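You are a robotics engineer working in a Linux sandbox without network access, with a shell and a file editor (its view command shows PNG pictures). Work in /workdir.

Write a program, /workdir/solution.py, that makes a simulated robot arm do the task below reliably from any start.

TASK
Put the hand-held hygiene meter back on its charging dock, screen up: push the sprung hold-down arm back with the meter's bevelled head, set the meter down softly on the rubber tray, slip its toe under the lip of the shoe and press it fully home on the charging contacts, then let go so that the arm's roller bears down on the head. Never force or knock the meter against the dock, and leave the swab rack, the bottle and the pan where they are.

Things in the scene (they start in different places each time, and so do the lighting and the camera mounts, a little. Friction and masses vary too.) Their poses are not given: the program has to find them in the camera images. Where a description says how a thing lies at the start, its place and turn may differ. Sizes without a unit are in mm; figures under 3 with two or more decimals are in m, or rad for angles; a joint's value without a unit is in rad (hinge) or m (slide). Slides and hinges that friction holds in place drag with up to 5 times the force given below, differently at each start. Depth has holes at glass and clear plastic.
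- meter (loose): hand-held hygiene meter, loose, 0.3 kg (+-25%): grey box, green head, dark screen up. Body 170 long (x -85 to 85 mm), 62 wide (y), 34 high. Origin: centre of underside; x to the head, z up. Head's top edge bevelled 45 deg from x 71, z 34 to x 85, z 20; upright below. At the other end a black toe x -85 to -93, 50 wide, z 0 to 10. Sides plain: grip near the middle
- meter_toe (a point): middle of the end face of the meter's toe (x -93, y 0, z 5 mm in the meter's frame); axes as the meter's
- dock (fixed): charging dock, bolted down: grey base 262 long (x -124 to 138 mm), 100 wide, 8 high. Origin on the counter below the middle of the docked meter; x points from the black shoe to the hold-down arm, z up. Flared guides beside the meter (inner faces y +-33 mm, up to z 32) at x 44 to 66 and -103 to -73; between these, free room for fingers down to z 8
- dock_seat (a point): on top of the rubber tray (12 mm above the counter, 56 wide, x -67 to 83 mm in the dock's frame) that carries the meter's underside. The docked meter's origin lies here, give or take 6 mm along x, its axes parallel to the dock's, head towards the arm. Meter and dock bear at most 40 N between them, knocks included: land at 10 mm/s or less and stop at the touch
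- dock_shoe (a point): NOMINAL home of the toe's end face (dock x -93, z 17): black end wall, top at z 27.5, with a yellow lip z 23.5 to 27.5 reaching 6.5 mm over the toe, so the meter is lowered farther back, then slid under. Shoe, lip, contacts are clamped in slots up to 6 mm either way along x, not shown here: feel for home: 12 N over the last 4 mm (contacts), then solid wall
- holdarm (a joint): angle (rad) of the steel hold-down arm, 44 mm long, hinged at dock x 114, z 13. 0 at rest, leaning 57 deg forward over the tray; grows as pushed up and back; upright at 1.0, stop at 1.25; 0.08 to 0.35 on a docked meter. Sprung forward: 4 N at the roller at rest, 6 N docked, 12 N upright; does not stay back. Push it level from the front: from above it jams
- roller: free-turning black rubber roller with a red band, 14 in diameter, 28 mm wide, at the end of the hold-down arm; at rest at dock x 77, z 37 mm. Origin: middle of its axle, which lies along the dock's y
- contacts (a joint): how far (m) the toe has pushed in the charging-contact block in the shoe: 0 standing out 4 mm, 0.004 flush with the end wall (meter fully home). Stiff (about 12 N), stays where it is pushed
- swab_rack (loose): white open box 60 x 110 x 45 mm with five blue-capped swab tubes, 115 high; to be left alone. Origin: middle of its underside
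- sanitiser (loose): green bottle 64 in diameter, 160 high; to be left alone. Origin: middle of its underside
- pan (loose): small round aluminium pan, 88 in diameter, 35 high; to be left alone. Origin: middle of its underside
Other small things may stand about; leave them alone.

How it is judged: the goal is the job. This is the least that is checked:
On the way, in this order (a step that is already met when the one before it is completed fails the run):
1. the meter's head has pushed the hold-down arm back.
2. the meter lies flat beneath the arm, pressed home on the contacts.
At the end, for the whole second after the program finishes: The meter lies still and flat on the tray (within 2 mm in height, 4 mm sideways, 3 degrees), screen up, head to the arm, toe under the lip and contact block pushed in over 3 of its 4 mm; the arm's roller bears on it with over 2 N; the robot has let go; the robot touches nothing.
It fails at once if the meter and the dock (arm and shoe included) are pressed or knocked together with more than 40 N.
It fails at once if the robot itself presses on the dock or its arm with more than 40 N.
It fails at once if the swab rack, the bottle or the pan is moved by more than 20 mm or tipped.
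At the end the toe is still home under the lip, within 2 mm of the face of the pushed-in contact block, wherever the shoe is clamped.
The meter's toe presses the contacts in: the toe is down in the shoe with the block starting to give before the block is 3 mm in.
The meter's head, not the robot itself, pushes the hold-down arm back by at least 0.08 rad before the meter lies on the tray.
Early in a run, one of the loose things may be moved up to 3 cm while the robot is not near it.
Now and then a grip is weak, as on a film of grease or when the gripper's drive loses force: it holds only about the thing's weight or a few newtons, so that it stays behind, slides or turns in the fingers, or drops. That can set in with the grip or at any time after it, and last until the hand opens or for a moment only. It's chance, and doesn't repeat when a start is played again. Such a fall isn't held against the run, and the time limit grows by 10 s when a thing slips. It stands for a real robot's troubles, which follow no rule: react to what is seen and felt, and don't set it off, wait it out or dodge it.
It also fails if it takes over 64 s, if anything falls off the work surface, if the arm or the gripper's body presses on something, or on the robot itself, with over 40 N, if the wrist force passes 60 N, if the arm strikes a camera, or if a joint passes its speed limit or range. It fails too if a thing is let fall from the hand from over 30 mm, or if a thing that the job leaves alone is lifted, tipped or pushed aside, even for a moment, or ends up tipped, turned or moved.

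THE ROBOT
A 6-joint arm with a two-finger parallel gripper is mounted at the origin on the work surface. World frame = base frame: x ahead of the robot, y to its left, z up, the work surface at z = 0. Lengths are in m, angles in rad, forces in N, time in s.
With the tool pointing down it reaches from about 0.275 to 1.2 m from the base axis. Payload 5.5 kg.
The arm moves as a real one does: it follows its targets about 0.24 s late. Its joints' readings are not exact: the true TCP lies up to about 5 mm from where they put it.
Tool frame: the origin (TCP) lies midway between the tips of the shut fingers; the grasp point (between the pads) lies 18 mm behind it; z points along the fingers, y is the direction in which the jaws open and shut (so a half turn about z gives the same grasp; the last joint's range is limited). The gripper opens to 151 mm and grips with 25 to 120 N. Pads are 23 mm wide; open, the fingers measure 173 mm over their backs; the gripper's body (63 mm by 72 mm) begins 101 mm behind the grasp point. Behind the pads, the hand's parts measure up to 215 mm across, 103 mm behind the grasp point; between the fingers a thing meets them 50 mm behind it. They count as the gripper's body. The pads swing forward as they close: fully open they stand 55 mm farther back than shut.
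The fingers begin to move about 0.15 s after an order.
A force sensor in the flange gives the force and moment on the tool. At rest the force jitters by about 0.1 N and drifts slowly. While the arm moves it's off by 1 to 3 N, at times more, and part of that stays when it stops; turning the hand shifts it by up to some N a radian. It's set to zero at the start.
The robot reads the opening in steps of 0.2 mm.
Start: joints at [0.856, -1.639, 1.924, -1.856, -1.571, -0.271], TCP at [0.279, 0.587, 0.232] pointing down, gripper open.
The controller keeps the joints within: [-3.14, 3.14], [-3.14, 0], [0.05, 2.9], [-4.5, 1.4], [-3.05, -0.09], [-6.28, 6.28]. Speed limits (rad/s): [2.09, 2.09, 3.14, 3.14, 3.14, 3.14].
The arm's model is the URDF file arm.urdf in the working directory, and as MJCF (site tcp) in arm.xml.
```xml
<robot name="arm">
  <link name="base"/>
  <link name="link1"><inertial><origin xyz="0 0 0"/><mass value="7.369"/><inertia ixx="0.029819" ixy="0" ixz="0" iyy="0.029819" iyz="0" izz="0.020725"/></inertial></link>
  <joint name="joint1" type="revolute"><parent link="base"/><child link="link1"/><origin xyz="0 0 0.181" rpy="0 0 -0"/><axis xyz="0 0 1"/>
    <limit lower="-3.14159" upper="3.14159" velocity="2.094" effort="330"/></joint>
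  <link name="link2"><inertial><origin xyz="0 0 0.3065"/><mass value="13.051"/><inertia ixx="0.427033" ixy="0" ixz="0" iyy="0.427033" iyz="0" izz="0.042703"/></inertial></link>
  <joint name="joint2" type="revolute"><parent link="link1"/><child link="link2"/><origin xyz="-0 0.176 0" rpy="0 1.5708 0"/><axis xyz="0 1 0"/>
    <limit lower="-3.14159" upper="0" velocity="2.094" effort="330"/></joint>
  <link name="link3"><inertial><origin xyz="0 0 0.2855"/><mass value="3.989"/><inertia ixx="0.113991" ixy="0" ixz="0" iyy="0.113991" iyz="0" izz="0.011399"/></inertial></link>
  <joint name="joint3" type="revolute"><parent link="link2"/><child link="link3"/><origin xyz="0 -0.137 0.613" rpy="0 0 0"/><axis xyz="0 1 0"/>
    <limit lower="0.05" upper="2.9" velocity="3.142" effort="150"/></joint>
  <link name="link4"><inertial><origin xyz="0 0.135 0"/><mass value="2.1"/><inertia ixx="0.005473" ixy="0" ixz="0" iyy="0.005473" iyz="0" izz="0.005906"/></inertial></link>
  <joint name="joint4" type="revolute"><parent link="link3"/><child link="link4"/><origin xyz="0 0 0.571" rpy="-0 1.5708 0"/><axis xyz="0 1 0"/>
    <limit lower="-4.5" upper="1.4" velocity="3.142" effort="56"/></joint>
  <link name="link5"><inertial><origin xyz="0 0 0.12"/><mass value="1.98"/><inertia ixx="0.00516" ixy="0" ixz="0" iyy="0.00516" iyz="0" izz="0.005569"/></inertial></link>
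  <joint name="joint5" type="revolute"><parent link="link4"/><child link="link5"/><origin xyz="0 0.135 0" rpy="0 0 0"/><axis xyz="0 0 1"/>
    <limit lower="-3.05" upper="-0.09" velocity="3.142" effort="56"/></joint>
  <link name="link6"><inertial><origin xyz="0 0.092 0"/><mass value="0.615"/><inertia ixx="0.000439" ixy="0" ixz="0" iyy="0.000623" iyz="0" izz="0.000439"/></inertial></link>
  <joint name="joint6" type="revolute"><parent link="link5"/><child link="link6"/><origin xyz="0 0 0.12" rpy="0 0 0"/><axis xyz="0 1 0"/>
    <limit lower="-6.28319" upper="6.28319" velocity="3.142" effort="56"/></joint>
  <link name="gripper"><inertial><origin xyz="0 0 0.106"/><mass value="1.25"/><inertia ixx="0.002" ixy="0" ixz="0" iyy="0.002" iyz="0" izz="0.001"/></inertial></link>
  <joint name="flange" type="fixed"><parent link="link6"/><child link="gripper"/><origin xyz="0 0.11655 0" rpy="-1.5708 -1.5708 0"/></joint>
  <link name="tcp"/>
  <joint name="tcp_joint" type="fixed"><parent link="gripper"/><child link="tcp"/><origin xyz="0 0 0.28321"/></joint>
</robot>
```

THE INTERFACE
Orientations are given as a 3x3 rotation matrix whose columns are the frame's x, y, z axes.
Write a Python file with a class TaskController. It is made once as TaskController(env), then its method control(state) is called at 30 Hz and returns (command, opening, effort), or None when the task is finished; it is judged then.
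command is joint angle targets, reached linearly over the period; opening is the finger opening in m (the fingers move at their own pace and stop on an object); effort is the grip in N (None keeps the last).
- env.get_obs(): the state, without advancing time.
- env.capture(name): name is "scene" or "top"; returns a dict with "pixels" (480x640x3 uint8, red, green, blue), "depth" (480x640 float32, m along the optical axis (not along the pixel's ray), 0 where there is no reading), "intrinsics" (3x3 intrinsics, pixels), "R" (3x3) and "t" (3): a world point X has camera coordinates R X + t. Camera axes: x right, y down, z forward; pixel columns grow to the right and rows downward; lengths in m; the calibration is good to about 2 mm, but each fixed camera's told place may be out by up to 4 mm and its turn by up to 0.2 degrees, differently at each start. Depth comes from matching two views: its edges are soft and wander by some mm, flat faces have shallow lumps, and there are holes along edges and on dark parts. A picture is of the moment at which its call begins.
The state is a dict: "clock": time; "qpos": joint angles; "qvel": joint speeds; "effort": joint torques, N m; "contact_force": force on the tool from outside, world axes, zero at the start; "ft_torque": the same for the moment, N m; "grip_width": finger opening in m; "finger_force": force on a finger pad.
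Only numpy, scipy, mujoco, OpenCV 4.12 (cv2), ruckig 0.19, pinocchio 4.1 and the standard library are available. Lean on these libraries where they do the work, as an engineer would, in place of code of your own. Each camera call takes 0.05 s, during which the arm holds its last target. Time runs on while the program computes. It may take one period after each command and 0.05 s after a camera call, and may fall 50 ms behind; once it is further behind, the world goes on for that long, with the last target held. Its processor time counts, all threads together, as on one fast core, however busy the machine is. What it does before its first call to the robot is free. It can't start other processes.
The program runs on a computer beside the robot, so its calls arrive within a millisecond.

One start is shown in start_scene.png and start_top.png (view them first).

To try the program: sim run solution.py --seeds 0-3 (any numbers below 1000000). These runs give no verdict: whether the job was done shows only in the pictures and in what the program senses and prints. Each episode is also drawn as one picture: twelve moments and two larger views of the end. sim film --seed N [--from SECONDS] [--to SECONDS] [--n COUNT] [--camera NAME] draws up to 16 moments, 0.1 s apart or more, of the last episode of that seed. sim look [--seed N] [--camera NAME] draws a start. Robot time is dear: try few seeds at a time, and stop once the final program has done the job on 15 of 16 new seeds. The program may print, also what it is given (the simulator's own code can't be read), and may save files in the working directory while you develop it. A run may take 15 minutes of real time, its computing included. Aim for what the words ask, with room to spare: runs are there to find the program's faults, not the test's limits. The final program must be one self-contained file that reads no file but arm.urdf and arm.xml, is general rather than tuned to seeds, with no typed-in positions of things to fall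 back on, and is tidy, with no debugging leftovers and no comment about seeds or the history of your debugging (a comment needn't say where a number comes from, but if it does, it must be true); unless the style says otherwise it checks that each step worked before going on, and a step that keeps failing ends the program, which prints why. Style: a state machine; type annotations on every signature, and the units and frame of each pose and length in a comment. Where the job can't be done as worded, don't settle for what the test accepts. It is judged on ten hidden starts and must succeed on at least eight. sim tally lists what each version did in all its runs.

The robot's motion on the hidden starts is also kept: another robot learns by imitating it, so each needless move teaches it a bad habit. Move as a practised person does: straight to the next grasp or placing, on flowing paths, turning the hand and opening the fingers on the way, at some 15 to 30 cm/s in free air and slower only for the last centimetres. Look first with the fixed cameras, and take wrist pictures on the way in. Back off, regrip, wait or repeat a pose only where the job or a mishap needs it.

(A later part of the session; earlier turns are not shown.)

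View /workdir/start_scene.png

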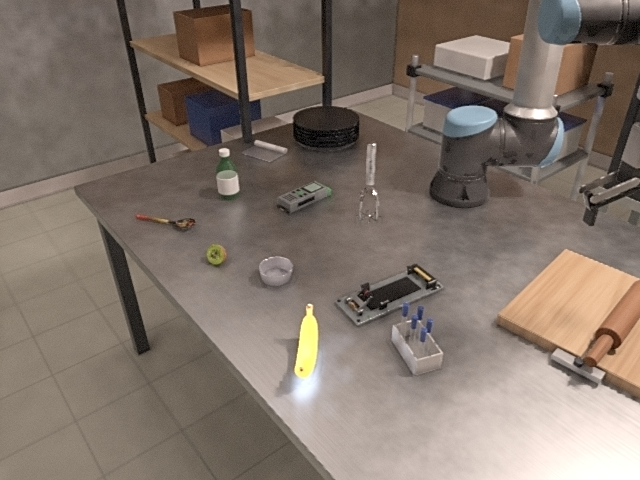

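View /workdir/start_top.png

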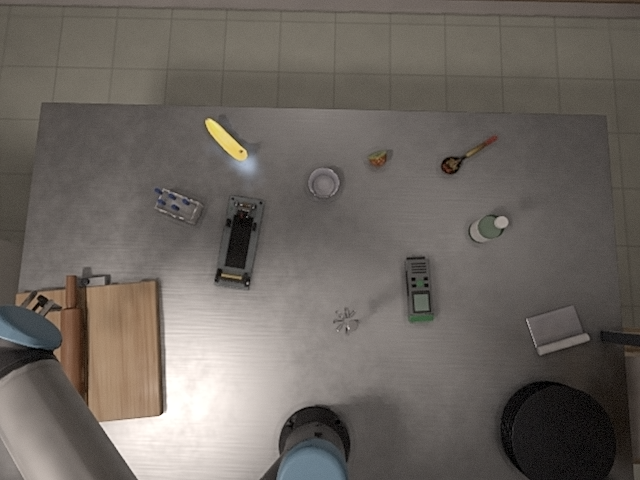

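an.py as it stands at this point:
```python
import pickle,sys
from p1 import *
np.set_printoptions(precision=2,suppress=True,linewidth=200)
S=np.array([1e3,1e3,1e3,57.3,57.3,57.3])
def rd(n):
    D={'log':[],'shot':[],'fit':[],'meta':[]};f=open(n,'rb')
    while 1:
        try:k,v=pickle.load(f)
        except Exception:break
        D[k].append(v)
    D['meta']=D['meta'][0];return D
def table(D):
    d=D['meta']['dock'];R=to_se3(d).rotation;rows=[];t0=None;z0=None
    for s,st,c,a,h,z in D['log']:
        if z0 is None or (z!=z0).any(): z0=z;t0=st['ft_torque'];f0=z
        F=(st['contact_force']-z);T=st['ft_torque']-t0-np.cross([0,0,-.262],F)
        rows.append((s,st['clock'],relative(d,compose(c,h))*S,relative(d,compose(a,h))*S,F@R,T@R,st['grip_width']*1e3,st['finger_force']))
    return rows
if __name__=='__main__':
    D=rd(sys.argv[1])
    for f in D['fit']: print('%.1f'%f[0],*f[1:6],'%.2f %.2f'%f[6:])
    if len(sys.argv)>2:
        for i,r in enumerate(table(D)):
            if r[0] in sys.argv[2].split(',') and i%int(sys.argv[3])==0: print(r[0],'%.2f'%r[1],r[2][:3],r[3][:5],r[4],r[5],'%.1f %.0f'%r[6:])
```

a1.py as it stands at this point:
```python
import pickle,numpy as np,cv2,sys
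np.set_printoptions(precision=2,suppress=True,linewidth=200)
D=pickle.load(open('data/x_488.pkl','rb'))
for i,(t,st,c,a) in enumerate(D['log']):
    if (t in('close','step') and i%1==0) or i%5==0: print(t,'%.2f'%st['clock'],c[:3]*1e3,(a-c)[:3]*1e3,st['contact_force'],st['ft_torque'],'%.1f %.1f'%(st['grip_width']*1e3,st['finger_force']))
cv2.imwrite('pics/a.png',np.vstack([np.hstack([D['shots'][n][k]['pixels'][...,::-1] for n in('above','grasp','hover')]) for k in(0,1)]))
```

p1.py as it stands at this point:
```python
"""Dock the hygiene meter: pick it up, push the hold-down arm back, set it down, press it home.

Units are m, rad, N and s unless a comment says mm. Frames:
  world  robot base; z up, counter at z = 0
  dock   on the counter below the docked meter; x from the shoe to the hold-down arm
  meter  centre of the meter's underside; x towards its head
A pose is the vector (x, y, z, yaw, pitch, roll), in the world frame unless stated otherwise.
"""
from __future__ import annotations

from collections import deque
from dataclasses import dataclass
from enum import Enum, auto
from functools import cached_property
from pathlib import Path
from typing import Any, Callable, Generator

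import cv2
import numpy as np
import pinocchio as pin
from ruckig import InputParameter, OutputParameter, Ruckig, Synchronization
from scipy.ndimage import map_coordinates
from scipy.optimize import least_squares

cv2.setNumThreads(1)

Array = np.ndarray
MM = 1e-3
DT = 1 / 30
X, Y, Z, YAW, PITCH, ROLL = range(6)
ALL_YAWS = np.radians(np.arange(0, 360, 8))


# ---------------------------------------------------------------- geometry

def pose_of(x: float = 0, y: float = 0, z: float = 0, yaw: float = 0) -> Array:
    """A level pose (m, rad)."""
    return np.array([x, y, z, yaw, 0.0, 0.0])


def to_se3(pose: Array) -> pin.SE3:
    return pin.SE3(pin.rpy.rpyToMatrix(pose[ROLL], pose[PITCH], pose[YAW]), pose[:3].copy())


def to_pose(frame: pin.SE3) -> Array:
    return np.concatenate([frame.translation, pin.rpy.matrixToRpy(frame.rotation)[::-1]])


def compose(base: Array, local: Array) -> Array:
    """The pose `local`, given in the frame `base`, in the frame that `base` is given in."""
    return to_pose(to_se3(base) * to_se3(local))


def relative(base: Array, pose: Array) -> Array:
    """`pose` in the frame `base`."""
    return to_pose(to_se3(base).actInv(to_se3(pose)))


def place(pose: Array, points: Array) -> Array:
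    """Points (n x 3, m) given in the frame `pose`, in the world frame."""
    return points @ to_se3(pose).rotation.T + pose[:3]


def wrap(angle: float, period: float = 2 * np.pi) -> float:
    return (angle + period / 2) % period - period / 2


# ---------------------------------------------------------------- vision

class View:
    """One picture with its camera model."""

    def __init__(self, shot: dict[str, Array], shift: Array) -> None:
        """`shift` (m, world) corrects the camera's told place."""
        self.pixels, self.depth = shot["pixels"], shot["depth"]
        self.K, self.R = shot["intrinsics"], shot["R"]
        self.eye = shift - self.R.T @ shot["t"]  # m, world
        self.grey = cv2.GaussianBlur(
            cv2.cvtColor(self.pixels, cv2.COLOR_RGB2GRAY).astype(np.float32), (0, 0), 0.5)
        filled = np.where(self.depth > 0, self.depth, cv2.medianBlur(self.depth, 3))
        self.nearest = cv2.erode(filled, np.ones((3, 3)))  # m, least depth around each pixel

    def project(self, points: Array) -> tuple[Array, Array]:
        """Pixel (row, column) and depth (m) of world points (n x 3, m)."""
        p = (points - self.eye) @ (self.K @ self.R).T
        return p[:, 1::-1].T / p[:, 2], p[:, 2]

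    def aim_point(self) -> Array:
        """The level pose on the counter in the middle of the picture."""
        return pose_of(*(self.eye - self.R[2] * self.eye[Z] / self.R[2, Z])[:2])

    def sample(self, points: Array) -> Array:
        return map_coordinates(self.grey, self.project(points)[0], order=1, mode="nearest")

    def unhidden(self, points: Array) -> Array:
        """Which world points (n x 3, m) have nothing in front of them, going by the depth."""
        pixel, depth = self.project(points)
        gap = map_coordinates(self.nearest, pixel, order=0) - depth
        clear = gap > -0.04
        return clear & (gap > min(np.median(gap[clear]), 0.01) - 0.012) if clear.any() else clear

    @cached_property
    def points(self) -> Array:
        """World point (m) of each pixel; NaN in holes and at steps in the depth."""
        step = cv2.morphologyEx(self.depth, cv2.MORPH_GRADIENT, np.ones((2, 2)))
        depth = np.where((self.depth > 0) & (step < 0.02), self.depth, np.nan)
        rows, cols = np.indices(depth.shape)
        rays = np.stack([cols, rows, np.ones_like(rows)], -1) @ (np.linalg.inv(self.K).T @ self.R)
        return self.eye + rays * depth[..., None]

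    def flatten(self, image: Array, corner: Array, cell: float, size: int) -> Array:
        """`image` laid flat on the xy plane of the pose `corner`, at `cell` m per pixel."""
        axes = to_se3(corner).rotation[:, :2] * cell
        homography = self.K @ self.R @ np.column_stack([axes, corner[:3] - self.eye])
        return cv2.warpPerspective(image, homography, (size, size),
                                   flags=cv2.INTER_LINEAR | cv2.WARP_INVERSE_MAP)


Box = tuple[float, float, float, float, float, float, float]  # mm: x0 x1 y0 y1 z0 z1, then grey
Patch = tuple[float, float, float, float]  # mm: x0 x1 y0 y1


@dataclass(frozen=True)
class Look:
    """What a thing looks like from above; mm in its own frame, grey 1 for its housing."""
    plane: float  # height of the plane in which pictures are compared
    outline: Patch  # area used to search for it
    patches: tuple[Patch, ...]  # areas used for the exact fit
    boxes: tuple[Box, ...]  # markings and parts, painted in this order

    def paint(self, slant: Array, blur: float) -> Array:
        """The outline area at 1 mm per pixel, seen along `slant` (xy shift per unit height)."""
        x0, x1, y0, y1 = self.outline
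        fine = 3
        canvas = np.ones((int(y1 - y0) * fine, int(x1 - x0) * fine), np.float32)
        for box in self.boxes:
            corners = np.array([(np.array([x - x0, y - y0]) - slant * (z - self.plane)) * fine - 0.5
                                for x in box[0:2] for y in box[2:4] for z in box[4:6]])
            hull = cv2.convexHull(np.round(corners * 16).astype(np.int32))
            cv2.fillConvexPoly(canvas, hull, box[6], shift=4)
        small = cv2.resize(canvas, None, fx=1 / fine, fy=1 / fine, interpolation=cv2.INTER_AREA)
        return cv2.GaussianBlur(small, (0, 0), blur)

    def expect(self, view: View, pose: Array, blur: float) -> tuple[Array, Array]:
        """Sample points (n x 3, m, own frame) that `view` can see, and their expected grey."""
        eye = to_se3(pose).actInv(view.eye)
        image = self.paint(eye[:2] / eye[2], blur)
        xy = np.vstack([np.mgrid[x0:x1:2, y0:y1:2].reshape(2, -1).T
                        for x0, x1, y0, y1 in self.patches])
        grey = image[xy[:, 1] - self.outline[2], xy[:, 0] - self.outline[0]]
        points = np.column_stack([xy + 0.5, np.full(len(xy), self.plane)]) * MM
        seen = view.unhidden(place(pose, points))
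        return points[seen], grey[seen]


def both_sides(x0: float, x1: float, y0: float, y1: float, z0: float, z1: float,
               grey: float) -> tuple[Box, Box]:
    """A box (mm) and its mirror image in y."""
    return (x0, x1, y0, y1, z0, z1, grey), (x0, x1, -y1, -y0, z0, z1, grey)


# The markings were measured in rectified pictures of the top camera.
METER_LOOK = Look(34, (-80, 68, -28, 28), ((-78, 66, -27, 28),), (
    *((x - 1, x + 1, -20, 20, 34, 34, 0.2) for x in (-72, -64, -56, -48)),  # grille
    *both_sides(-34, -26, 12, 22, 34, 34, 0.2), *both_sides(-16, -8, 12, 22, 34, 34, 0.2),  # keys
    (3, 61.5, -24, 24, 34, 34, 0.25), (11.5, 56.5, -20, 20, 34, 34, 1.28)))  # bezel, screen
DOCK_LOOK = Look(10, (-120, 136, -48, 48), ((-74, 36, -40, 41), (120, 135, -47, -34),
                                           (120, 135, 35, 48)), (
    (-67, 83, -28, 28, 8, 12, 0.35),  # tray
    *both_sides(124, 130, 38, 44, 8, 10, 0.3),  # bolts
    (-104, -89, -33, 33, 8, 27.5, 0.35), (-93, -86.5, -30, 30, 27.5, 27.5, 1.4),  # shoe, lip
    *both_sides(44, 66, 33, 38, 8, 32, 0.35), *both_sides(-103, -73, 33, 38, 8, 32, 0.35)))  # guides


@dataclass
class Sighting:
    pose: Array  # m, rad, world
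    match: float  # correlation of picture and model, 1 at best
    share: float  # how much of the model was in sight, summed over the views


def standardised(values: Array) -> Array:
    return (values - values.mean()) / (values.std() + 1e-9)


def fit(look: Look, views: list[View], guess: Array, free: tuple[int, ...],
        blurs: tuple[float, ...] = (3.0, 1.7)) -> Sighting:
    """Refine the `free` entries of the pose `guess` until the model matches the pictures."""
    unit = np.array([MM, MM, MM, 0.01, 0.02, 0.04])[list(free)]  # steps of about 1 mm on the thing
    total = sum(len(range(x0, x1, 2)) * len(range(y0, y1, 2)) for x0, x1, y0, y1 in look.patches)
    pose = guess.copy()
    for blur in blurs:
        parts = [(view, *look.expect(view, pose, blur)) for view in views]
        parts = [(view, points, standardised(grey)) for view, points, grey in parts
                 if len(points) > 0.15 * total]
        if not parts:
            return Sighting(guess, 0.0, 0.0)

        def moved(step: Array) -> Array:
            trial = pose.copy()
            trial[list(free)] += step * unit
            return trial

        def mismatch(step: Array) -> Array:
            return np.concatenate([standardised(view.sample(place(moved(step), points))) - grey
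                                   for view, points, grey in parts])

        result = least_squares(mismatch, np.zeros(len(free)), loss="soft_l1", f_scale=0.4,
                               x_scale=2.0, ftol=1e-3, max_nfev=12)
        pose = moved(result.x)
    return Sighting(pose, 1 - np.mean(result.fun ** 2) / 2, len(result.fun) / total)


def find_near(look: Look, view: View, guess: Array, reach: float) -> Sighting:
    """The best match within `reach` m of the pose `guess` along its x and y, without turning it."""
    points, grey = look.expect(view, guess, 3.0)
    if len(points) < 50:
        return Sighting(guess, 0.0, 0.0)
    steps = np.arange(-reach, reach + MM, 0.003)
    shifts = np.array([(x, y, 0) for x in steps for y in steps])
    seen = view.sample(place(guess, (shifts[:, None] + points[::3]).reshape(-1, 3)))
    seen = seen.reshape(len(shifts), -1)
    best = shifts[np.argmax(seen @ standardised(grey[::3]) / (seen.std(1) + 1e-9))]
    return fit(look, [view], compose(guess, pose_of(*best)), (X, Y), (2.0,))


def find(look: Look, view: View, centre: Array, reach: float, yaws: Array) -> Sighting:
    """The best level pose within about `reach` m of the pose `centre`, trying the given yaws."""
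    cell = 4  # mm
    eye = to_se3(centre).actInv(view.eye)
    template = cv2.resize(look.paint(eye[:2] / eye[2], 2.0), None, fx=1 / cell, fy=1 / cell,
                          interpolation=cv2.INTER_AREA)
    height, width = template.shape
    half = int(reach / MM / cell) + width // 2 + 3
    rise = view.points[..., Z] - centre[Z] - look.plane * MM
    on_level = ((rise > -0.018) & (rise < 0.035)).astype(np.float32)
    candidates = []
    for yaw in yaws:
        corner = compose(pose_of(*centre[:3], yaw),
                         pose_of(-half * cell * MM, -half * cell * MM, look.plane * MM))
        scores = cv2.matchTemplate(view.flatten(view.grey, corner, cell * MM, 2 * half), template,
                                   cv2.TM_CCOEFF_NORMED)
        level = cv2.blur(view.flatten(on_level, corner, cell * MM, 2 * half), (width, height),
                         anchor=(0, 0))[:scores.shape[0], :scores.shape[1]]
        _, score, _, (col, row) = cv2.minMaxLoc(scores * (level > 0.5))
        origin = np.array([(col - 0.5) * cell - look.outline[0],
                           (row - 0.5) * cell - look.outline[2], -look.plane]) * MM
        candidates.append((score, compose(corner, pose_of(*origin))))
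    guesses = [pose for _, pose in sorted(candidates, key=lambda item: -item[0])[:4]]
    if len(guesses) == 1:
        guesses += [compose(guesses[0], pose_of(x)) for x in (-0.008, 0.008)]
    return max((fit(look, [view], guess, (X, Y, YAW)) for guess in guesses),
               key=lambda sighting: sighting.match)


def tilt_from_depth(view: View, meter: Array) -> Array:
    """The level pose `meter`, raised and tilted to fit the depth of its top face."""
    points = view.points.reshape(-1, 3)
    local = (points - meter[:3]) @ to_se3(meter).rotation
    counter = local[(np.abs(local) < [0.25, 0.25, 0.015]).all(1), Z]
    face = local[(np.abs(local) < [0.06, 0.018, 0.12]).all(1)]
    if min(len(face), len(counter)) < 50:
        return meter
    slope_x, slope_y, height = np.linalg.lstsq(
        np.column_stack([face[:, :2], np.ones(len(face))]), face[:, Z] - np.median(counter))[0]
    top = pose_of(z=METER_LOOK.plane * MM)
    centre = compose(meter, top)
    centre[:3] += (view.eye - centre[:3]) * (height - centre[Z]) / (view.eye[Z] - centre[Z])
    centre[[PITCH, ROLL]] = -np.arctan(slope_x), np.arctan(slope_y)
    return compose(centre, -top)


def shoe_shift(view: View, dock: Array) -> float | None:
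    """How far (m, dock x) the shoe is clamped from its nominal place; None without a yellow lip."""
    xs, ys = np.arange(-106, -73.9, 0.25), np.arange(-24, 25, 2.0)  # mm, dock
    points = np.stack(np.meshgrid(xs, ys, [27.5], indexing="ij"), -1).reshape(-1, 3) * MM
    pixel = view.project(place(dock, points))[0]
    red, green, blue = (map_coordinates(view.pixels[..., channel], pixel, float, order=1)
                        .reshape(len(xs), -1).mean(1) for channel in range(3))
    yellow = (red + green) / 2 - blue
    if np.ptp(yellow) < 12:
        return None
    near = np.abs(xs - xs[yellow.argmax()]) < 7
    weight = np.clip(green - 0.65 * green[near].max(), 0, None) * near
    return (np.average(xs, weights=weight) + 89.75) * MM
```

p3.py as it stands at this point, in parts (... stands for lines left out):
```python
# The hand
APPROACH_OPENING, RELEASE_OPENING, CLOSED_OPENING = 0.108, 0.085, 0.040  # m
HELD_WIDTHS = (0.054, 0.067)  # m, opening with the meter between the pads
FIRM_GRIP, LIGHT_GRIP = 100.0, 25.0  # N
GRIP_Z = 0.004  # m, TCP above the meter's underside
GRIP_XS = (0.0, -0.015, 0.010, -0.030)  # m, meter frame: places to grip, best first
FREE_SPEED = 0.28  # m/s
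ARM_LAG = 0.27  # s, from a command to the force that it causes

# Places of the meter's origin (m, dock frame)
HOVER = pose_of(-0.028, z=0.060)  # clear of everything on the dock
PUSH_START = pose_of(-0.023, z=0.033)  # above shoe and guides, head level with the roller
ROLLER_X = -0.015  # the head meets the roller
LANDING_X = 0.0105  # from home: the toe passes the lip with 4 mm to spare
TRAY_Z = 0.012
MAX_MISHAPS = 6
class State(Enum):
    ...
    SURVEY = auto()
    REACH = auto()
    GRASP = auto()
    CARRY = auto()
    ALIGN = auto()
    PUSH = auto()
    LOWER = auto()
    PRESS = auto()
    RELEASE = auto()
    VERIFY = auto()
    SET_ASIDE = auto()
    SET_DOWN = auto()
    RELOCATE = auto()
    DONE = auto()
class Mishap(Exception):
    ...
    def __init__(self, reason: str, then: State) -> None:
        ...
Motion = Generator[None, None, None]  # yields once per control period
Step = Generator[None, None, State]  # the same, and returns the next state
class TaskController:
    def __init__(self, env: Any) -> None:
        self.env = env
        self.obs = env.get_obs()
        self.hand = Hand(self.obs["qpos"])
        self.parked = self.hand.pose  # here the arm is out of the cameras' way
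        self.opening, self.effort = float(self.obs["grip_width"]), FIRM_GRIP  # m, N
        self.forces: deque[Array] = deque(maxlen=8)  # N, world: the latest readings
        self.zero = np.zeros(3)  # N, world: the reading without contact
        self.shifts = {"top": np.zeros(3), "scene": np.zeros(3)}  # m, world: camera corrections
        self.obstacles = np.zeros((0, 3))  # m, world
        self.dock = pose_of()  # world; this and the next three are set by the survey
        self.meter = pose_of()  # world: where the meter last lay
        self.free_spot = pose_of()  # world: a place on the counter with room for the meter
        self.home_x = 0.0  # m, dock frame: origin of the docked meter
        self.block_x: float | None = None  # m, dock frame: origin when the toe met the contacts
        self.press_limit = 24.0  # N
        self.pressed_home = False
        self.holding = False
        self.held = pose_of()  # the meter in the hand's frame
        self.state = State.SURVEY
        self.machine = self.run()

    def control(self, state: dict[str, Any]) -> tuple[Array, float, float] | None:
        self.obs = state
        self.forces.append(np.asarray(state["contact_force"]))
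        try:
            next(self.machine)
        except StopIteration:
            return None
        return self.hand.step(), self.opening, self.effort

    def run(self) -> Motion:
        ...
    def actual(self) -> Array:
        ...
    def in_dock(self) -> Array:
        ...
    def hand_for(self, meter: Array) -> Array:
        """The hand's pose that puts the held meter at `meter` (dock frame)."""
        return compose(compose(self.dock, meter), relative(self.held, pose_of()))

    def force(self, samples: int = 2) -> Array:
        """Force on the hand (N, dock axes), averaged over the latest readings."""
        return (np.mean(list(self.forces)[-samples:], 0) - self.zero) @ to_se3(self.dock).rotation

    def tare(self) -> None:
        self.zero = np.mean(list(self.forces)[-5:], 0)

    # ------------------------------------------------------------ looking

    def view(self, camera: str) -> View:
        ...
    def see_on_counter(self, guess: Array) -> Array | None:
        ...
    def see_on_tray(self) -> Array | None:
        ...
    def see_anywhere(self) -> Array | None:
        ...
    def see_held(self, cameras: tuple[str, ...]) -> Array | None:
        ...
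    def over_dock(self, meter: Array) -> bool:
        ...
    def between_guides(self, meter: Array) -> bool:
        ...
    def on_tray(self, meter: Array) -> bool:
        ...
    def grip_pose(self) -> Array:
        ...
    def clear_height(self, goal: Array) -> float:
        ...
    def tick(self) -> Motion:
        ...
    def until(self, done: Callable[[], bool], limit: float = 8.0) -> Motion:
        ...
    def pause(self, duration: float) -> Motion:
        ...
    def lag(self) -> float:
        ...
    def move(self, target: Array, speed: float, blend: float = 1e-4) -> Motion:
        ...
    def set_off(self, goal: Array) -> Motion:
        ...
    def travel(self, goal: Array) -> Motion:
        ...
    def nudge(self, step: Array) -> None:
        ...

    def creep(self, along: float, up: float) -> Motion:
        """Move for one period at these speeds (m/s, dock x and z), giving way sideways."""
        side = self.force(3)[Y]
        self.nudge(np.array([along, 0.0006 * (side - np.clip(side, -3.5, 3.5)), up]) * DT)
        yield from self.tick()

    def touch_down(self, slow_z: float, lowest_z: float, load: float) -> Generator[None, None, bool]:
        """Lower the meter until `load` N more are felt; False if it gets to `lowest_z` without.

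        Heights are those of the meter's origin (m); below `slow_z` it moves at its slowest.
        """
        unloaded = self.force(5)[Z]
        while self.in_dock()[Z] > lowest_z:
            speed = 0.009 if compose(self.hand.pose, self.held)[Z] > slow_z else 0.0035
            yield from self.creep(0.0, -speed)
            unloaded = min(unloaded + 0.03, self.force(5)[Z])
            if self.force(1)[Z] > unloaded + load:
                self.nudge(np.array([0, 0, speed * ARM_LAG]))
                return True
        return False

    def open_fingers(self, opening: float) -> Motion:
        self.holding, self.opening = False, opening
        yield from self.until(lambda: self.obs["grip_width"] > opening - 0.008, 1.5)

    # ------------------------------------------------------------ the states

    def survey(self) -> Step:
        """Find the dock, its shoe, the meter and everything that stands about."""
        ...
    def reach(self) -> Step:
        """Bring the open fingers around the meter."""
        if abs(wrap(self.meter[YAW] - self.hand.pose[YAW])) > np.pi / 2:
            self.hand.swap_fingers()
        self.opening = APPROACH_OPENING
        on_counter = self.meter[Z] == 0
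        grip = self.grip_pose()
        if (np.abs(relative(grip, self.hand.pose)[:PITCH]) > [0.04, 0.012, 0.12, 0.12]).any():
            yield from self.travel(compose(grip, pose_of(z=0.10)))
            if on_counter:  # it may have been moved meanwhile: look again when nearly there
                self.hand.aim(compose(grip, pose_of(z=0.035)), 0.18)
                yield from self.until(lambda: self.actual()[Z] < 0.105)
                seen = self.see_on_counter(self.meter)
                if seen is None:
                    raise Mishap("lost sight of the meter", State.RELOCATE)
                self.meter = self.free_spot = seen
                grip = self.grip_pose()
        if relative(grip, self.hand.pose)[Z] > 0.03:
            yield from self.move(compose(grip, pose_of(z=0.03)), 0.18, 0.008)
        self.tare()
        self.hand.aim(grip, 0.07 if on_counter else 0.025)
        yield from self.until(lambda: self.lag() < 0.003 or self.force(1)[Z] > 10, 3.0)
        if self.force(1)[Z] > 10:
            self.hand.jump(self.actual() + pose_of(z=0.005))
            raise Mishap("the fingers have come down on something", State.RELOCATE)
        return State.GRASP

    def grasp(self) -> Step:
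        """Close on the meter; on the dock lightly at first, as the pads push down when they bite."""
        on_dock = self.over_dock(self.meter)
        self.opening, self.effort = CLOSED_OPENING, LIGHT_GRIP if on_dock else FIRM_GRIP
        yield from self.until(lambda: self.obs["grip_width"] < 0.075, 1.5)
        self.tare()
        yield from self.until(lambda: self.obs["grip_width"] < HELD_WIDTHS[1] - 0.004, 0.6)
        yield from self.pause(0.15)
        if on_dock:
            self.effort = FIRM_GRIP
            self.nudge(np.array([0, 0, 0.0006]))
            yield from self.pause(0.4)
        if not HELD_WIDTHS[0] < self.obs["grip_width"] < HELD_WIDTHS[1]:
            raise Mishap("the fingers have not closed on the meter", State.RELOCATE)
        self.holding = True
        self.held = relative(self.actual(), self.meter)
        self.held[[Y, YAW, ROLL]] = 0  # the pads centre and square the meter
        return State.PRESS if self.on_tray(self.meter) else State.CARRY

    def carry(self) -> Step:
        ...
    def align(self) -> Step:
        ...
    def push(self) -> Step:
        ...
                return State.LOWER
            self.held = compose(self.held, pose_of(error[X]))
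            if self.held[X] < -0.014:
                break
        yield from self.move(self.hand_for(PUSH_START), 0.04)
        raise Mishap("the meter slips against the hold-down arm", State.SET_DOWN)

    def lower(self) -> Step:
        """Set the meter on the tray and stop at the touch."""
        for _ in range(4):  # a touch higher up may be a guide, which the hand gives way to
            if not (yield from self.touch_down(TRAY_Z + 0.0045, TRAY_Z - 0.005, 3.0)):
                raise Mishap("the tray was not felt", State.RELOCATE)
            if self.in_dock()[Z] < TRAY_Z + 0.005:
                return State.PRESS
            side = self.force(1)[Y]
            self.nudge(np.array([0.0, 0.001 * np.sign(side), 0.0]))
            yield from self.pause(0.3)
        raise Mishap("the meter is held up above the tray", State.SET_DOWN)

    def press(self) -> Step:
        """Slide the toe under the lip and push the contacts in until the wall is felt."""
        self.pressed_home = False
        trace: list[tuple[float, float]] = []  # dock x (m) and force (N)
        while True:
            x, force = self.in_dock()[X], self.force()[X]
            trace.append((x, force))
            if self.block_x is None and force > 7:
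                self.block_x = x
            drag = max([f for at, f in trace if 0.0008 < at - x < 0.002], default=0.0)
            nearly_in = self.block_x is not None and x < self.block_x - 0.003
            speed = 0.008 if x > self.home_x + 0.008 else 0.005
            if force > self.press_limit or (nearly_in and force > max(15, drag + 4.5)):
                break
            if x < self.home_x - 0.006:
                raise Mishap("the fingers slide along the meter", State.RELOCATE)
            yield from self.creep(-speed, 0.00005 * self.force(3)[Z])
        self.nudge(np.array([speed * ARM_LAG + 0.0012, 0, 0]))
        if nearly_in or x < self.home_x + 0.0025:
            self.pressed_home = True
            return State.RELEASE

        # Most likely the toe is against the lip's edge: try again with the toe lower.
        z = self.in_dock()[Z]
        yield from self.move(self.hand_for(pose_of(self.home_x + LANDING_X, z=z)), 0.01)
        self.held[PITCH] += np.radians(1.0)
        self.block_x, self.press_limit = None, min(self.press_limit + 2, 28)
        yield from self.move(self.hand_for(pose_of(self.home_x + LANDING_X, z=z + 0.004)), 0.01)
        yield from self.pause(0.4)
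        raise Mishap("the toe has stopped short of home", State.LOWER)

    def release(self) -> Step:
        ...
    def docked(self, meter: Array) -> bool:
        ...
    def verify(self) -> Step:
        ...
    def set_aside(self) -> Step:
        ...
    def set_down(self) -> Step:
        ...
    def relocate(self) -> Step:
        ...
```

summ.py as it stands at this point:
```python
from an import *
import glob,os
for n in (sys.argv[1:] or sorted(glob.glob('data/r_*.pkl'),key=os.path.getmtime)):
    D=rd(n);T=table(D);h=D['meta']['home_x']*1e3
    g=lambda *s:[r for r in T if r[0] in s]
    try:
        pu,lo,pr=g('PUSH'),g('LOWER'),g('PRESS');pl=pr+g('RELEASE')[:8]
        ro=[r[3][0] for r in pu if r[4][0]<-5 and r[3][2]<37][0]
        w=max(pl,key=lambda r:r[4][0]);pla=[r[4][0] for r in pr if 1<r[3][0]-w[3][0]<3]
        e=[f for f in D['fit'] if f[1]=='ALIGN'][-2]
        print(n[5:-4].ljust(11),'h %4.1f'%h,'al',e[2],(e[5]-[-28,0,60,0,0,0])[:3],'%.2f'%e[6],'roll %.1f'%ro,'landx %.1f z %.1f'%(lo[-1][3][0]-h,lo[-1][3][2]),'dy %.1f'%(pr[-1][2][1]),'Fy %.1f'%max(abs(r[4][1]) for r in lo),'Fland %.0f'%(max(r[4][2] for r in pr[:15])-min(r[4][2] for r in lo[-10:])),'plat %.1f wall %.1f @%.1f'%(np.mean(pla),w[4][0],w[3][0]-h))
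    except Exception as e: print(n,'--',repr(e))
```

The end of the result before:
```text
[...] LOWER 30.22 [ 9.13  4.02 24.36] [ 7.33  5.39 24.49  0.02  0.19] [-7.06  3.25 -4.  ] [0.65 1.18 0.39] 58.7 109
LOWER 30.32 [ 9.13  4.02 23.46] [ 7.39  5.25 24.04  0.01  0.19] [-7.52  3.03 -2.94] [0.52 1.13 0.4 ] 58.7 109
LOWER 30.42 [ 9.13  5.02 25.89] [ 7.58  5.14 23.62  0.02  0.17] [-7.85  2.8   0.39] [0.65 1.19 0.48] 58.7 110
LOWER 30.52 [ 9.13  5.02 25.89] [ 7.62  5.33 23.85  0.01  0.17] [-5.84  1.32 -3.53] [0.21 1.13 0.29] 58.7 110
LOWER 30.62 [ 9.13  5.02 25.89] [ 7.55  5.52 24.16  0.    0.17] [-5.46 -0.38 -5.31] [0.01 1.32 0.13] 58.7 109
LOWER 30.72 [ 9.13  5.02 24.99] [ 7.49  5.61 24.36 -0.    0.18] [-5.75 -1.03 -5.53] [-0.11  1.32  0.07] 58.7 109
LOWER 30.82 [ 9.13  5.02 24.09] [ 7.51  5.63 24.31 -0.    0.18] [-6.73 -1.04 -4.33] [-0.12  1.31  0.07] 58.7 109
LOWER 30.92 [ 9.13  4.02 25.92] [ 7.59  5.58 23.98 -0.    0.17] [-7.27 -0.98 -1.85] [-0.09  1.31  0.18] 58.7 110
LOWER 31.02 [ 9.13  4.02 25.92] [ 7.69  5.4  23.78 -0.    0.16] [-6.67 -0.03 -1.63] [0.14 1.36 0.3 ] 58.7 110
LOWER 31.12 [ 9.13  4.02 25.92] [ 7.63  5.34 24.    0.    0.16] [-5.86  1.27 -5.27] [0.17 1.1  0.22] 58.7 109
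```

```bash
cd /workdir; mkdir -p old; cp data/r_* old/; cat > t4.py <<'E'
from an import *
import glob,dataclasses
for n in sorted(glob.glob('old/r_*')):
    D=rd(n);M=D['meta'];a=[s for s in D['shot'] if s[1]=='DONE']
    V=[View(s[3],M['shifts'][s[2]]) for s in a];d=M['dock'];h=pose_of(M['home_x'],z=.012);g=compose(d,h)
    print(n)
    for nm,p in(('all',(-78,66,-27,28)),('scr',(0,66,-27,28)),('keys',(-38,-3,-27,28)),('grille',(-78,-42,-27,28))):
        L=dataclasses.replace(METER_LOOK,patches=(p,))
        t=fit(L,V[:1],g,(0,1,3) if nm=='all' else (0,1))
        if nm=='all': g=t.pose
        s=fit(L,V[1:],g,(0,1));b=fit(L,V,g,(0,1,2))
        print('  ',nm.ljust(7),*[((relative(d,r.pose)-h)*S)[:3] for r in(t,s,b)],'%.2f %.2f'%(t.match,s.match))
ims=[]
for n in sorted(glob.glob('old/r_*')):
    D=rd(n);M=D['meta'];row=[]
    for st,cam in(('ALIGN','top'),('ALIGN','scene'),('PUSH','scene'),('DONE','scene')):
        s=[s for s in D['shot'] if s[1]==st and s[2]==cam][0];v=View(s[3],M['shifts'][cam]);c=v.project((M['dock'][:3]+[0,0,.06])[None])[0][:,0].round()
        row.append(cv2.resize(cv2.getRectSubPix(np.ascontiguousarray(v.pixels[...,::-1]),(110,90),(c[1]+.5,c[0]+.5)),None,fx=4.3,fy=4.3,interpolation=2))
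    ims.append(np.hstack(row))
cv2.imwrite('pics/a.png',np.vstack(ims))
E
python3 t4.py
```

View /workdir/pics/a.png

```text
old/r_507_-299.pkl
   all     [-0.1   0.59  0.  ] [-0.84 -2.47  0.  ] [-0.15  0.87  1.62] 0.95 0.86
   scr     [-0.14  0.64  0.  ] [-1.04 -2.48  0.  ] [-0.24  0.95  1.73] 0.98 0.91
   keys    [-0.22  0.42  0.  ] [-0.84 -2.34  0.  ] [-0.2   0.61  1.46] 0.97 0.90
   grille  [0.1  0.69 0.  ] [-0.54 -2.32  0.  ] [0.05 0.56 1.1 ] 0.93 0.78
old/r_522_203.pkl
   all     [ 0.08 -0.25  0.  ] [-0.69 -1.67  0.  ] [ 0.   -0.44  1.08] 0.94 0.95
   scr     [ 0.32 -0.18  0.  ] [-0.97 -1.76  0.  ] [ 0.01 -0.34  1.38] 0.96 0.97
   keys    [-0.07 -0.16  0.  ] [-0.67 -1.31  0.  ] [-0.11 -0.34  0.85] 0.96 0.94
   grille  [-0.21 -0.5   0.  ] [-0.14 -1.29  0.  ] [-0.16 -0.67  0.06] 0.88 0.86
old/r_527_221.pkl
   all     [-0.12  0.37  0.  ] [-1.93 -0.83  0.  ] [-0.57  0.26  1.31] 0.95 0.88
   scr     [-0.3   0.33  0.  ] [-2.2  -1.36  0.  ] [-0.78  0.14  1.56] 0.97 0.90
   keys    [-0.14  0.32  0.  ] [-1.95 -0.81  0.  ] [-0.65  0.32  1.26] 0.97 0.92
   grille  [0.08 0.79 0.  ] [-1.71 -0.04  0.  ] [-0.14  1.19  1.74] 0.90 0.84
old/r_568_-119.pkl
   all     [-0.17  0.47  0.  ] [-1.76 -1.18  0.  ] [-0.38  0.61  1.46] 0.97 0.95
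   scr     [0.03 0.47 0.  ] [-1.86 -1.4   0.  ] [-0.26  0.66  1.72] 0.98 0.96
   keys    [-0.48  0.45  0.  ] [-1.65 -0.78  0.  ] [-0.6   0.55  1.07] 0.98 0.94
   grille  [-0.4   0.67  0.  ] [-1.41 -0.34  0.  ] [-0.5   0.75  0.88] 0.94 0.77
```

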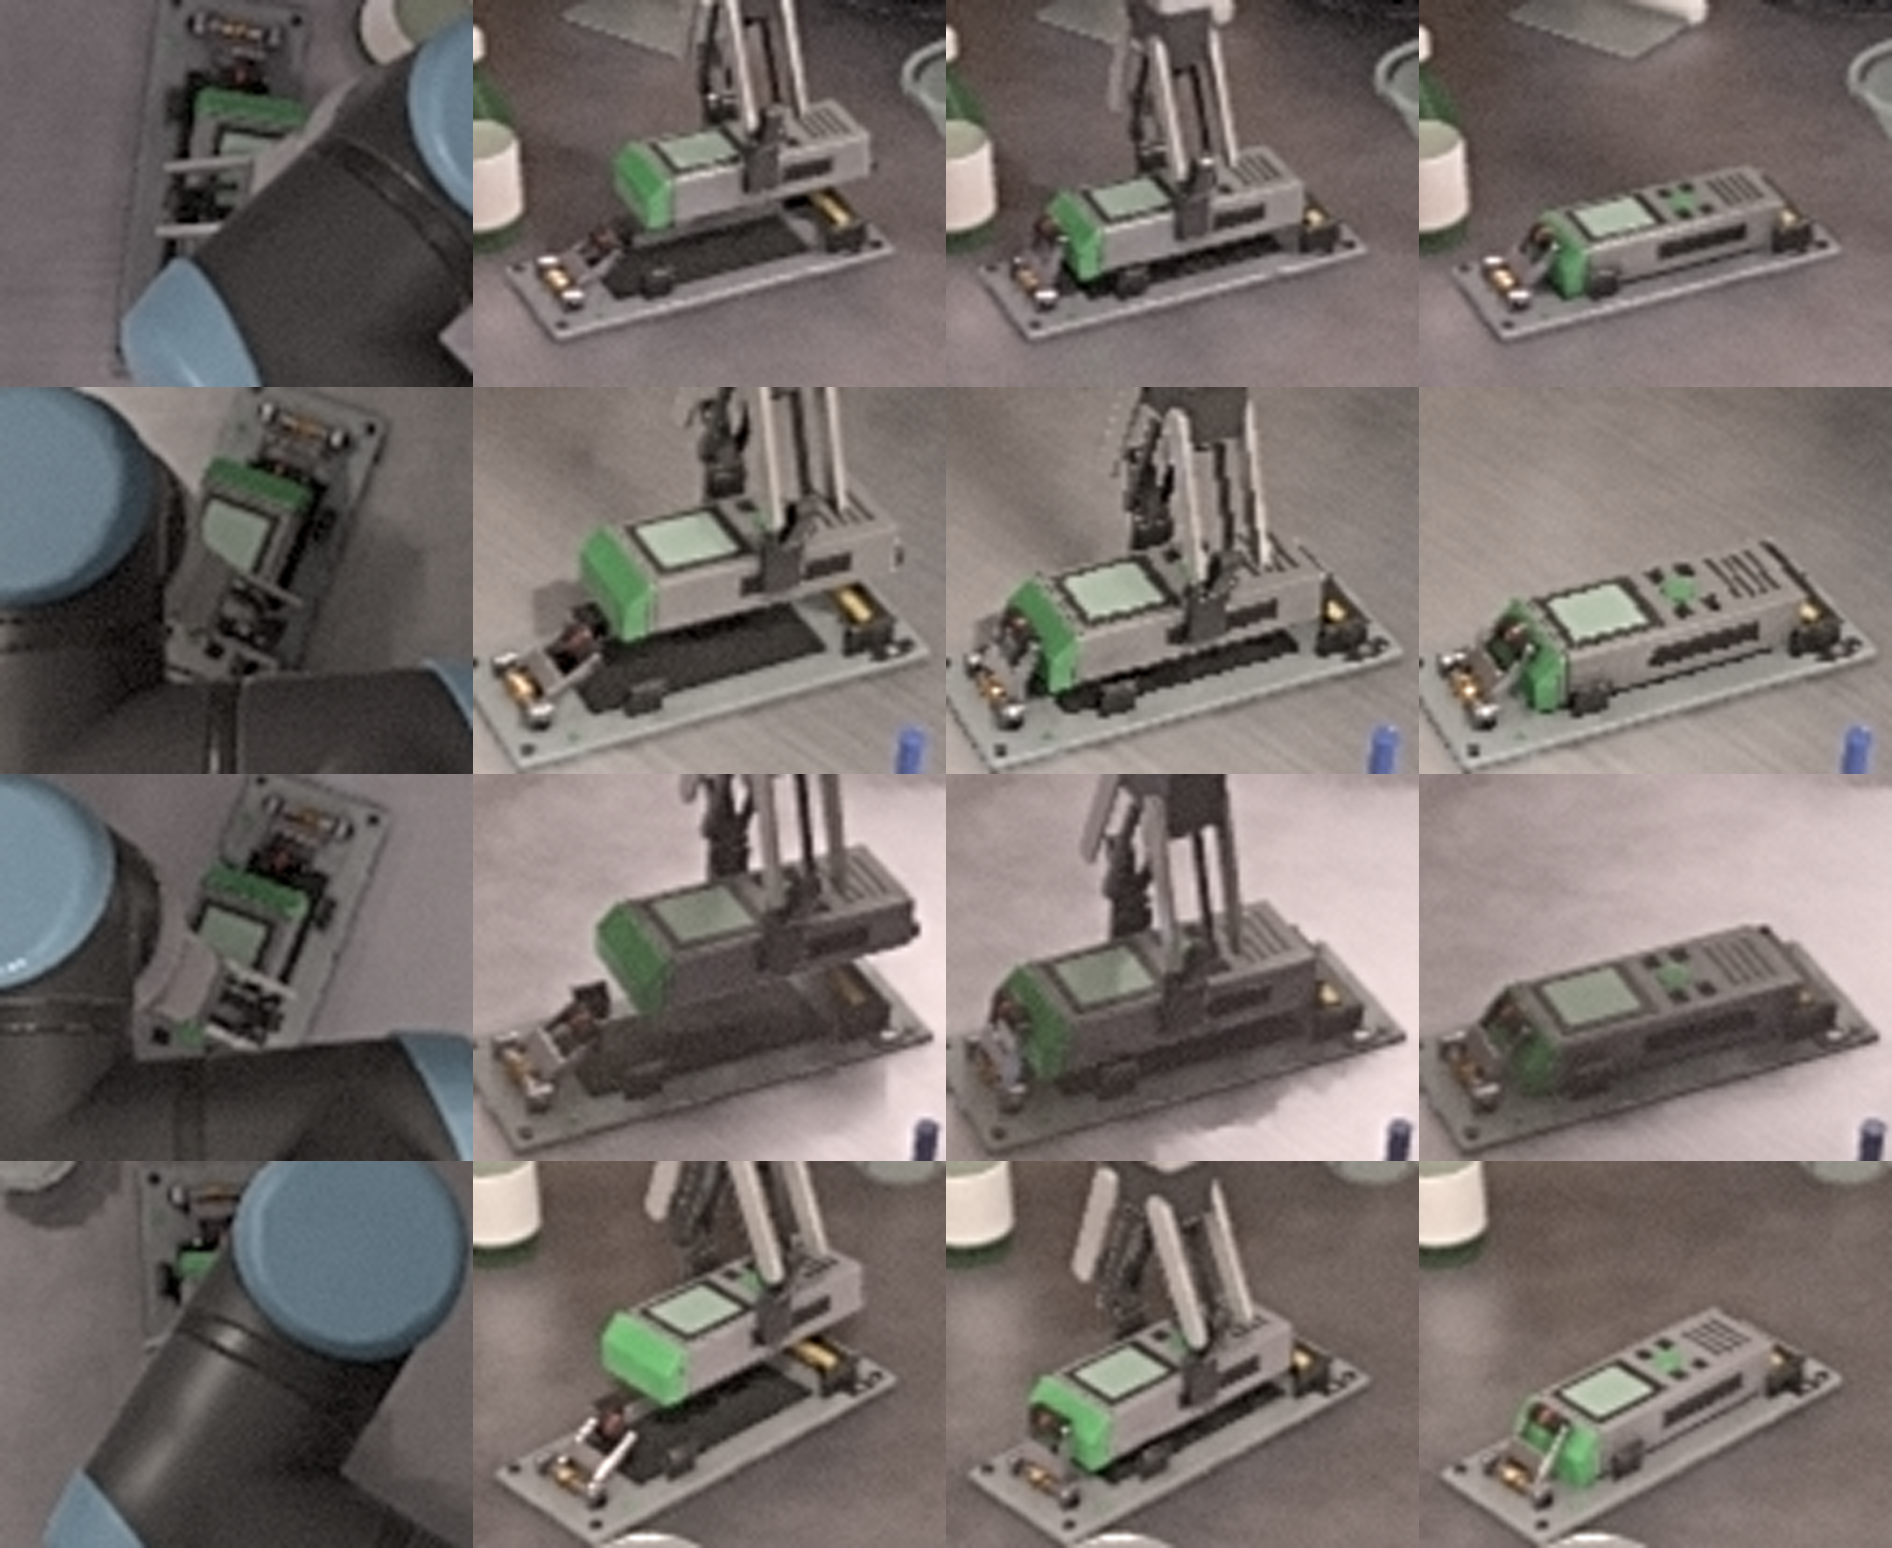

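```bash
cd /workdir; python3 - <<'E'
def sub(f,*pairs):
    s=open(f).read()
    for a,b in pairs:
        assert s.count(a)==1,(a,s.count(a)); s=s.replace(a,b)
    open(f,'w').write(s)
s=open('p1.py').read();a=s.index('# The markings were');b=s.index('DOCK_LOOK =')
s=s[:a]+'''# Places and heights of the markings were measured in pictures from the two cameras.
METER_LOOK = Look(35, (-80, 68, -28, 28), ((-78, 66, -27, 28),), (
    *((x - 1, x + 1, -20, 20, 34.9, 34.9, 0.2) for x in (-72, -64, -56, -48)),  # grille
    *both_sides(-34, -26, 12, 22, 35.1, 35.1, 0.2),  # keys
    *both_sides(-16, -8, 12, 22, 35.1, 35.1, 0.2),
    (3, 61.5, -24, 24, 35.5, 35.5, 0.25),  # bezel
    (11.5, 56.5, -20, 20, 35.7, 35.7, 1.28)))  # screen
'''+s[b:];open('p1.py','w').write(s)
s=open('p3.py').read()
a=s.index('    def touch_down');b=s.index('    def open_fingers')
s=s[:a]+'''    def touch_down(self, slow_z: float, lowest_z: float, load: float) -> Generator[None, None, bool]:
        """Lower the meter until something bears it; False if it gets to `lowest_z` without.

        Heights are those of the meter's origin (m). Above `slow_z` it yields only to more than the
        hold-down arm's changing push; below, it goes at its slowest and stops at `load` N.
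        """
        unloaded = self.force(5)[Z]
        while self.in_dock()[Z] > lowest_z:
            near = compose(self.hand.pose, self.held)[Z] < slow_z
            speed = 0.0035 if near or self.force()[Z] > 0.5 else 0.009
            yield from self.creep(0.0, -speed)
            unloaded = min(unloaded + 0.04, self.force(5)[Z])
            if self.force(1)[Z] > (unloaded + load if near else 7.0):
                self.nudge(np.array([0, 0, speed * ARM_LAG]))
                return True
        return False

'''+s[b:]
a=s.index('    def lower(');b=s.index('    def press(')
s=s[:a]+'''    def lower(self) -> Step:
        """Set the meter on the tray and stop at the touch."""
        for _ in range(4):
            if not (yield from self.touch_down(TRAY_Z + 0.0045, TRAY_Z - 0.005, 3.0)):
                raise Mishap("the tray was not felt", State.RELOCATE)
            if self.in_dock()[Z] < TRAY_Z + 0.005:
                return State.PRESS
            # Held up by a guide: the rolling moment that goes with the load tells which one.
            yield from self.pause(0.1)
            loaded = self.rolling_moment()
            self.nudge(np.array([0, 0, 0.001]))
            yield from self.pause(0.5)
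            self.nudge(np.array([0, -0.0015 * np.sign(loaded - self.rolling_moment()), 0]))
        raise Mishap("the meter is held up above the tray", State.SET_DOWN)

'''+s[b:]
open('p3.py','w').write(s)
sub('p3.py',
('''        self.zero = np.zeros(3)''','''        self.moments: deque[Array] = deque(maxlen=5)  # N m, world: the same, about the TCP
        self.zero = np.zeros(3)'''),
('''        try:
            next(self.machine)''','''        self.moments.append(state["ft_torque"] + np.cross([0, 0, SENSOR_Z], self.forces[-1]))
        try:
            next(self.machine)'''),
('''    def tare(self)''','''    def rolling_moment(self) -> float:
        """Moment on the hand about the dock's x (N m), the sensor's offset included."""
        return float(np.mean(self.moments, 0) @ to_se3(self.dock).rotation[:, X])

    def tare(self)'''),
('ARM_LAG = 0.27','SENSOR_Z = 0.39  # m, height above the TCP of the point that the sensor\'s moments refer to\nARM_LAG = 0.27'),
('self.meter[Z] == 0','self.meter[Z] < 0.002'),
('''            self.effort = FIRM_GRIP
            self.nudge(np.array([0, 0, 0.0006]))
            yield from self.pause(0.4)''','''            self.nudge(np.array([0, 0, 0.0008]))
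            yield from self.pause(0.2)
            self.effort = FIRM_GRIP
            yield from self.pause(0.3)'''),
)
s=open('summ.py').read()
s=s.replace("(e[5]-[-28,0,60,0,0,0])[:3]","(e[5]-[f for f in D['fit'] if f[1]=='ALIGN'][0][4])[2:3].round(1),'pushY %.1f'%[f for f in D['fit'] if f[1]=='PUSH'][-2][5][1]").replace("'dy %.1f'%(pr[-1][2][1]),","")
open('summ.py','w').write(s)
E
rm data/r_*; cat p1.py p2.py p3.py dbg.py > dev.py; sim run dev.py --seeds 3,5,6,7,8,9; python3 summ.py
```

```text
seed 3: ran (21.52 s, 0.62 s of it while the program computed)
  peaks (forces smoothed over 0.04 s; joint_speed as a share of its limit): {'wrist_N': 27.13, 'joint_speed': 0.44}
  printed:
    SURVEY 0.0; REACH 0.0; /workdir/data/r_568_-119.pkl home_x 6.0
    GRASP 4.0; CARRY 4.6; ALIGN 7.8; PUSH 7.8; LOWER 10.5; PRESS 13.2; RELEASE 16.3; VERIFY 17.5; The meter is docked.
    END 17.6
    DONE 17.6;  audit top [-0.32  0.54  0.    0.08 -0.    0.  ] 0.97 1.00
     audit scene [-0.32  0.34  0.    0.   -0.    0.  ] 0.95 0.91
     audit both [-0.4   0.45  0.09  0.04  0.16 -0.08] 0.96 1.92
seed 5: ran (20.97 s, 0.83 s of it while the program computed)
  peaks (forces smoothed over 0.04 s; joint_speed as a share of its limit): {'wrist_N': 18.4, 'joint_speed': 0.37}
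  printed:
    SURVEY 0.0; REACH 0.0; /workdir/data/r_507_-299.pkl home_x -2.4
    GRASP 4.8; CARRY 5.4; ALIGN 8.1; PUSH 8.2; LOWER 10.6; PRESS 13.4; RELEASE 15.7; VERIFY 16.9; The meter is docked.
    END 17.0
    DONE 17.0;  audit top [-0.01  1.07  0.   -0.25  0.    0.  ] 0.95 1.00
     audit scene [ 0.32 -0.29  0.    0.    0.    0.  ] 0.86 0.81
     audit both [-0.02  0.72  0.59 -0.42  0.2  -0.66] 0.91 1.81
seed 6: ran (22.18 s, 0.58 s of it while the program computed)
  peaks (forces smoothed over 0.04 s; joint_speed as a share of its limit): {'wrist_N': 17.87, 'joint_speed': 0.29}
  printed:
    SURVEY 0.0; REACH 0.0; /workdir/data/r_544_294.pkl home_x -5.3
    GRASP 5.4; CARRY 6.0; ALIGN 8.9; PUSH 8.9; LOWER 11.2; PRESS 14.4; RELEASE 16.9; VERIFY 18.2; The meter is docked.
    END 18.2
    DONE 18.2;  audit top [ 0.17 -0.34  0.    0.21 -0.    0.  ] 0.97 1.00
     audit scene [0.98 0.08 0.   0.   0.   0.  ] 0.94 0.92
     audit both [ 0.51 -0.38 -0.65  0.34 -0.31 -0.07] 0.96 1.92
seed 7: ran (27.1 s, 0.5 s of it while the program computed)
  peaks (forces smoothed over 0.04 s; joint_speed as a share of its limit): {'wrist_N': 29.49, 'joint_speed': 0.26}
  printed:
    SURVEY 0.0; REACH 0.0; /workdir/data/r_546_-182.pkl home_x -3.1
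    GRASP 3.8; CARRY 4.3; ALIGN 7.4; PUSH 7.4; LOWER 9.8; PRESS 11.9; 14.7 s, PRESS: the toe has stopped short of home
    LOWER 14.7; PRESS 15.7; 18.4 s, PRESS: the toe has stopped short of home
    LOWER 18.4; PRESS 19.6; RELEASE 21.9; VERIFY 23.1; The meter is docked.
    END 23.1
    DONE 23.1;  audit top [-0.57 -0.88  0.   -0.1   0.    0.  ] 0.96 1.00
     audit scene [-0.73 -0.7   0.    0.    0.    0.  ] 0.92 0.92
     audit both [-0.71 -1.46  0.17 -0.22  0.16 -0.99] 0.94 1.91
seed 8: stopped at 26.42 s: the program stopped with an error, or used up its computing time (26.42 s, 1.72 s of it while the program computed)
  peaks (forces smoothed over 0.04 s; joint_speed as a share of its limit): {'wrist_N': 1.59, 'joint_speed': 0.3}
  printed:
    Traceback (most recent call last):
      File "/workdir/dev.py", line 941, in control
        while s.shots: pickle.dump(('shot',s.shots.pop(0)),s.f)
                       ~~~~~~~~~~~^^^^^^^^^^^^^^^^^^^^^^^^^^^^^
    OSError: [Errno 27] File too large
    SURVEY 0.0; REACH 0.0; /workdir/data/r_572_190.pkl home_x -4.9
    4.3 s, REACH: lost sight of the meter
    RELOCATE 4.3; REACH 7.1; 9.1 s, REACH: lost sight of the meter
    RELOCATE 9.1; REACH 11.9; 13.7 s, REACH: lost sight of the meter
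    RELOCATE 13.7; REACH 16.6; 18.6 s, REACH: lost sight of the meter
    RELOCATE 18.6; REACH 21.6; 23.4 s, REACH: lost sight of the meter
    RELOCATE 23.4; REACH 26.3; 
seed 9: ran (20.52 s, 0.99 s of it while the program computed)
  peaks (forces smoothed over 0.04 s; joint_speed as a share of its limit): {'wrist_N': 22.35, 'joint_speed': 0.26}
  printed:
    SURVEY 0.0; REACH 0.0; /workdir/data/r_576_-104.pkl home_x 3.4
    GRASP 4.5; CARRY 5.1; ALIGN 7.3; PUSH 7.3; LOWER 10.0; PRESS 12.8; RELEASE 15.3; VERIFY 16.5; The meter is docked.
    END 16.6
    DONE 16.6;  audit top [ 0.33  1.19  0.   -0.25  0.    0.  ] 0.94 0.99
     audit scene [ 0.03  0.94  0.    0.   -0.    0.  ] 0.92 0.86
     audit both [ 0.4   1.56  0.16 -0.27 -0.18  0.51] 0.93 1.86
seed 3 drawn, picture: /workdir/pics/film_22_3.png
seed 5 drawn, picture: /workdir/pics/film_22_5.png
seed 6 drawn, picture: /workdir/pics/film_22_6.png
seed 7 drawn, picture: /workdir/pics/film_22_7.png
seed 8 drawn, picture: /workdir/pics/film_22_8.png
seed 9 drawn, picture: /workdir/pics/film_22_9.png
6 run
r_507_-299  h -2.4 al 1 [0.] pushY 1.0 0.83 roll -13.0 landx 10.2 z 13.1 Fy 2.7 Fland 6 plat 7.6 wall 16.6 @0.7
r_568_-119  h  6.0 al 1 [0.] pushY 0.7 0.93 roll -14.8 landx 8.7 z 12.7 Fy 4.1 Fland 9 plat 7.4 wall 25.7 @-1.5
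r_544_294   h -5.3 al 2 [-0.7] pushY -0.1 0.93 roll -15.0 landx 9.9 z 12.1 Fy 0.9 Fland 6 plat 8.8 wall 16.5 @-0.3
r_546_-182  h -3.1 al 1 [0.] pushY 3.6 0.80 roll -12.7 landx 9.1 z 13.9 Fy 2.7 Fland 7 plat -4.0 wall 27.5 @6.3
r_576_-104  h  3.4 al 1 [0.] pushY 0.8 0.87 roll -14.6 landx 9.5 z 12.7 Fy 3.3 Fland 7 plat 8.2 wall 17.7 @-0.2
data/r_572_190.pkl -- IndexError('list index out of range')
```

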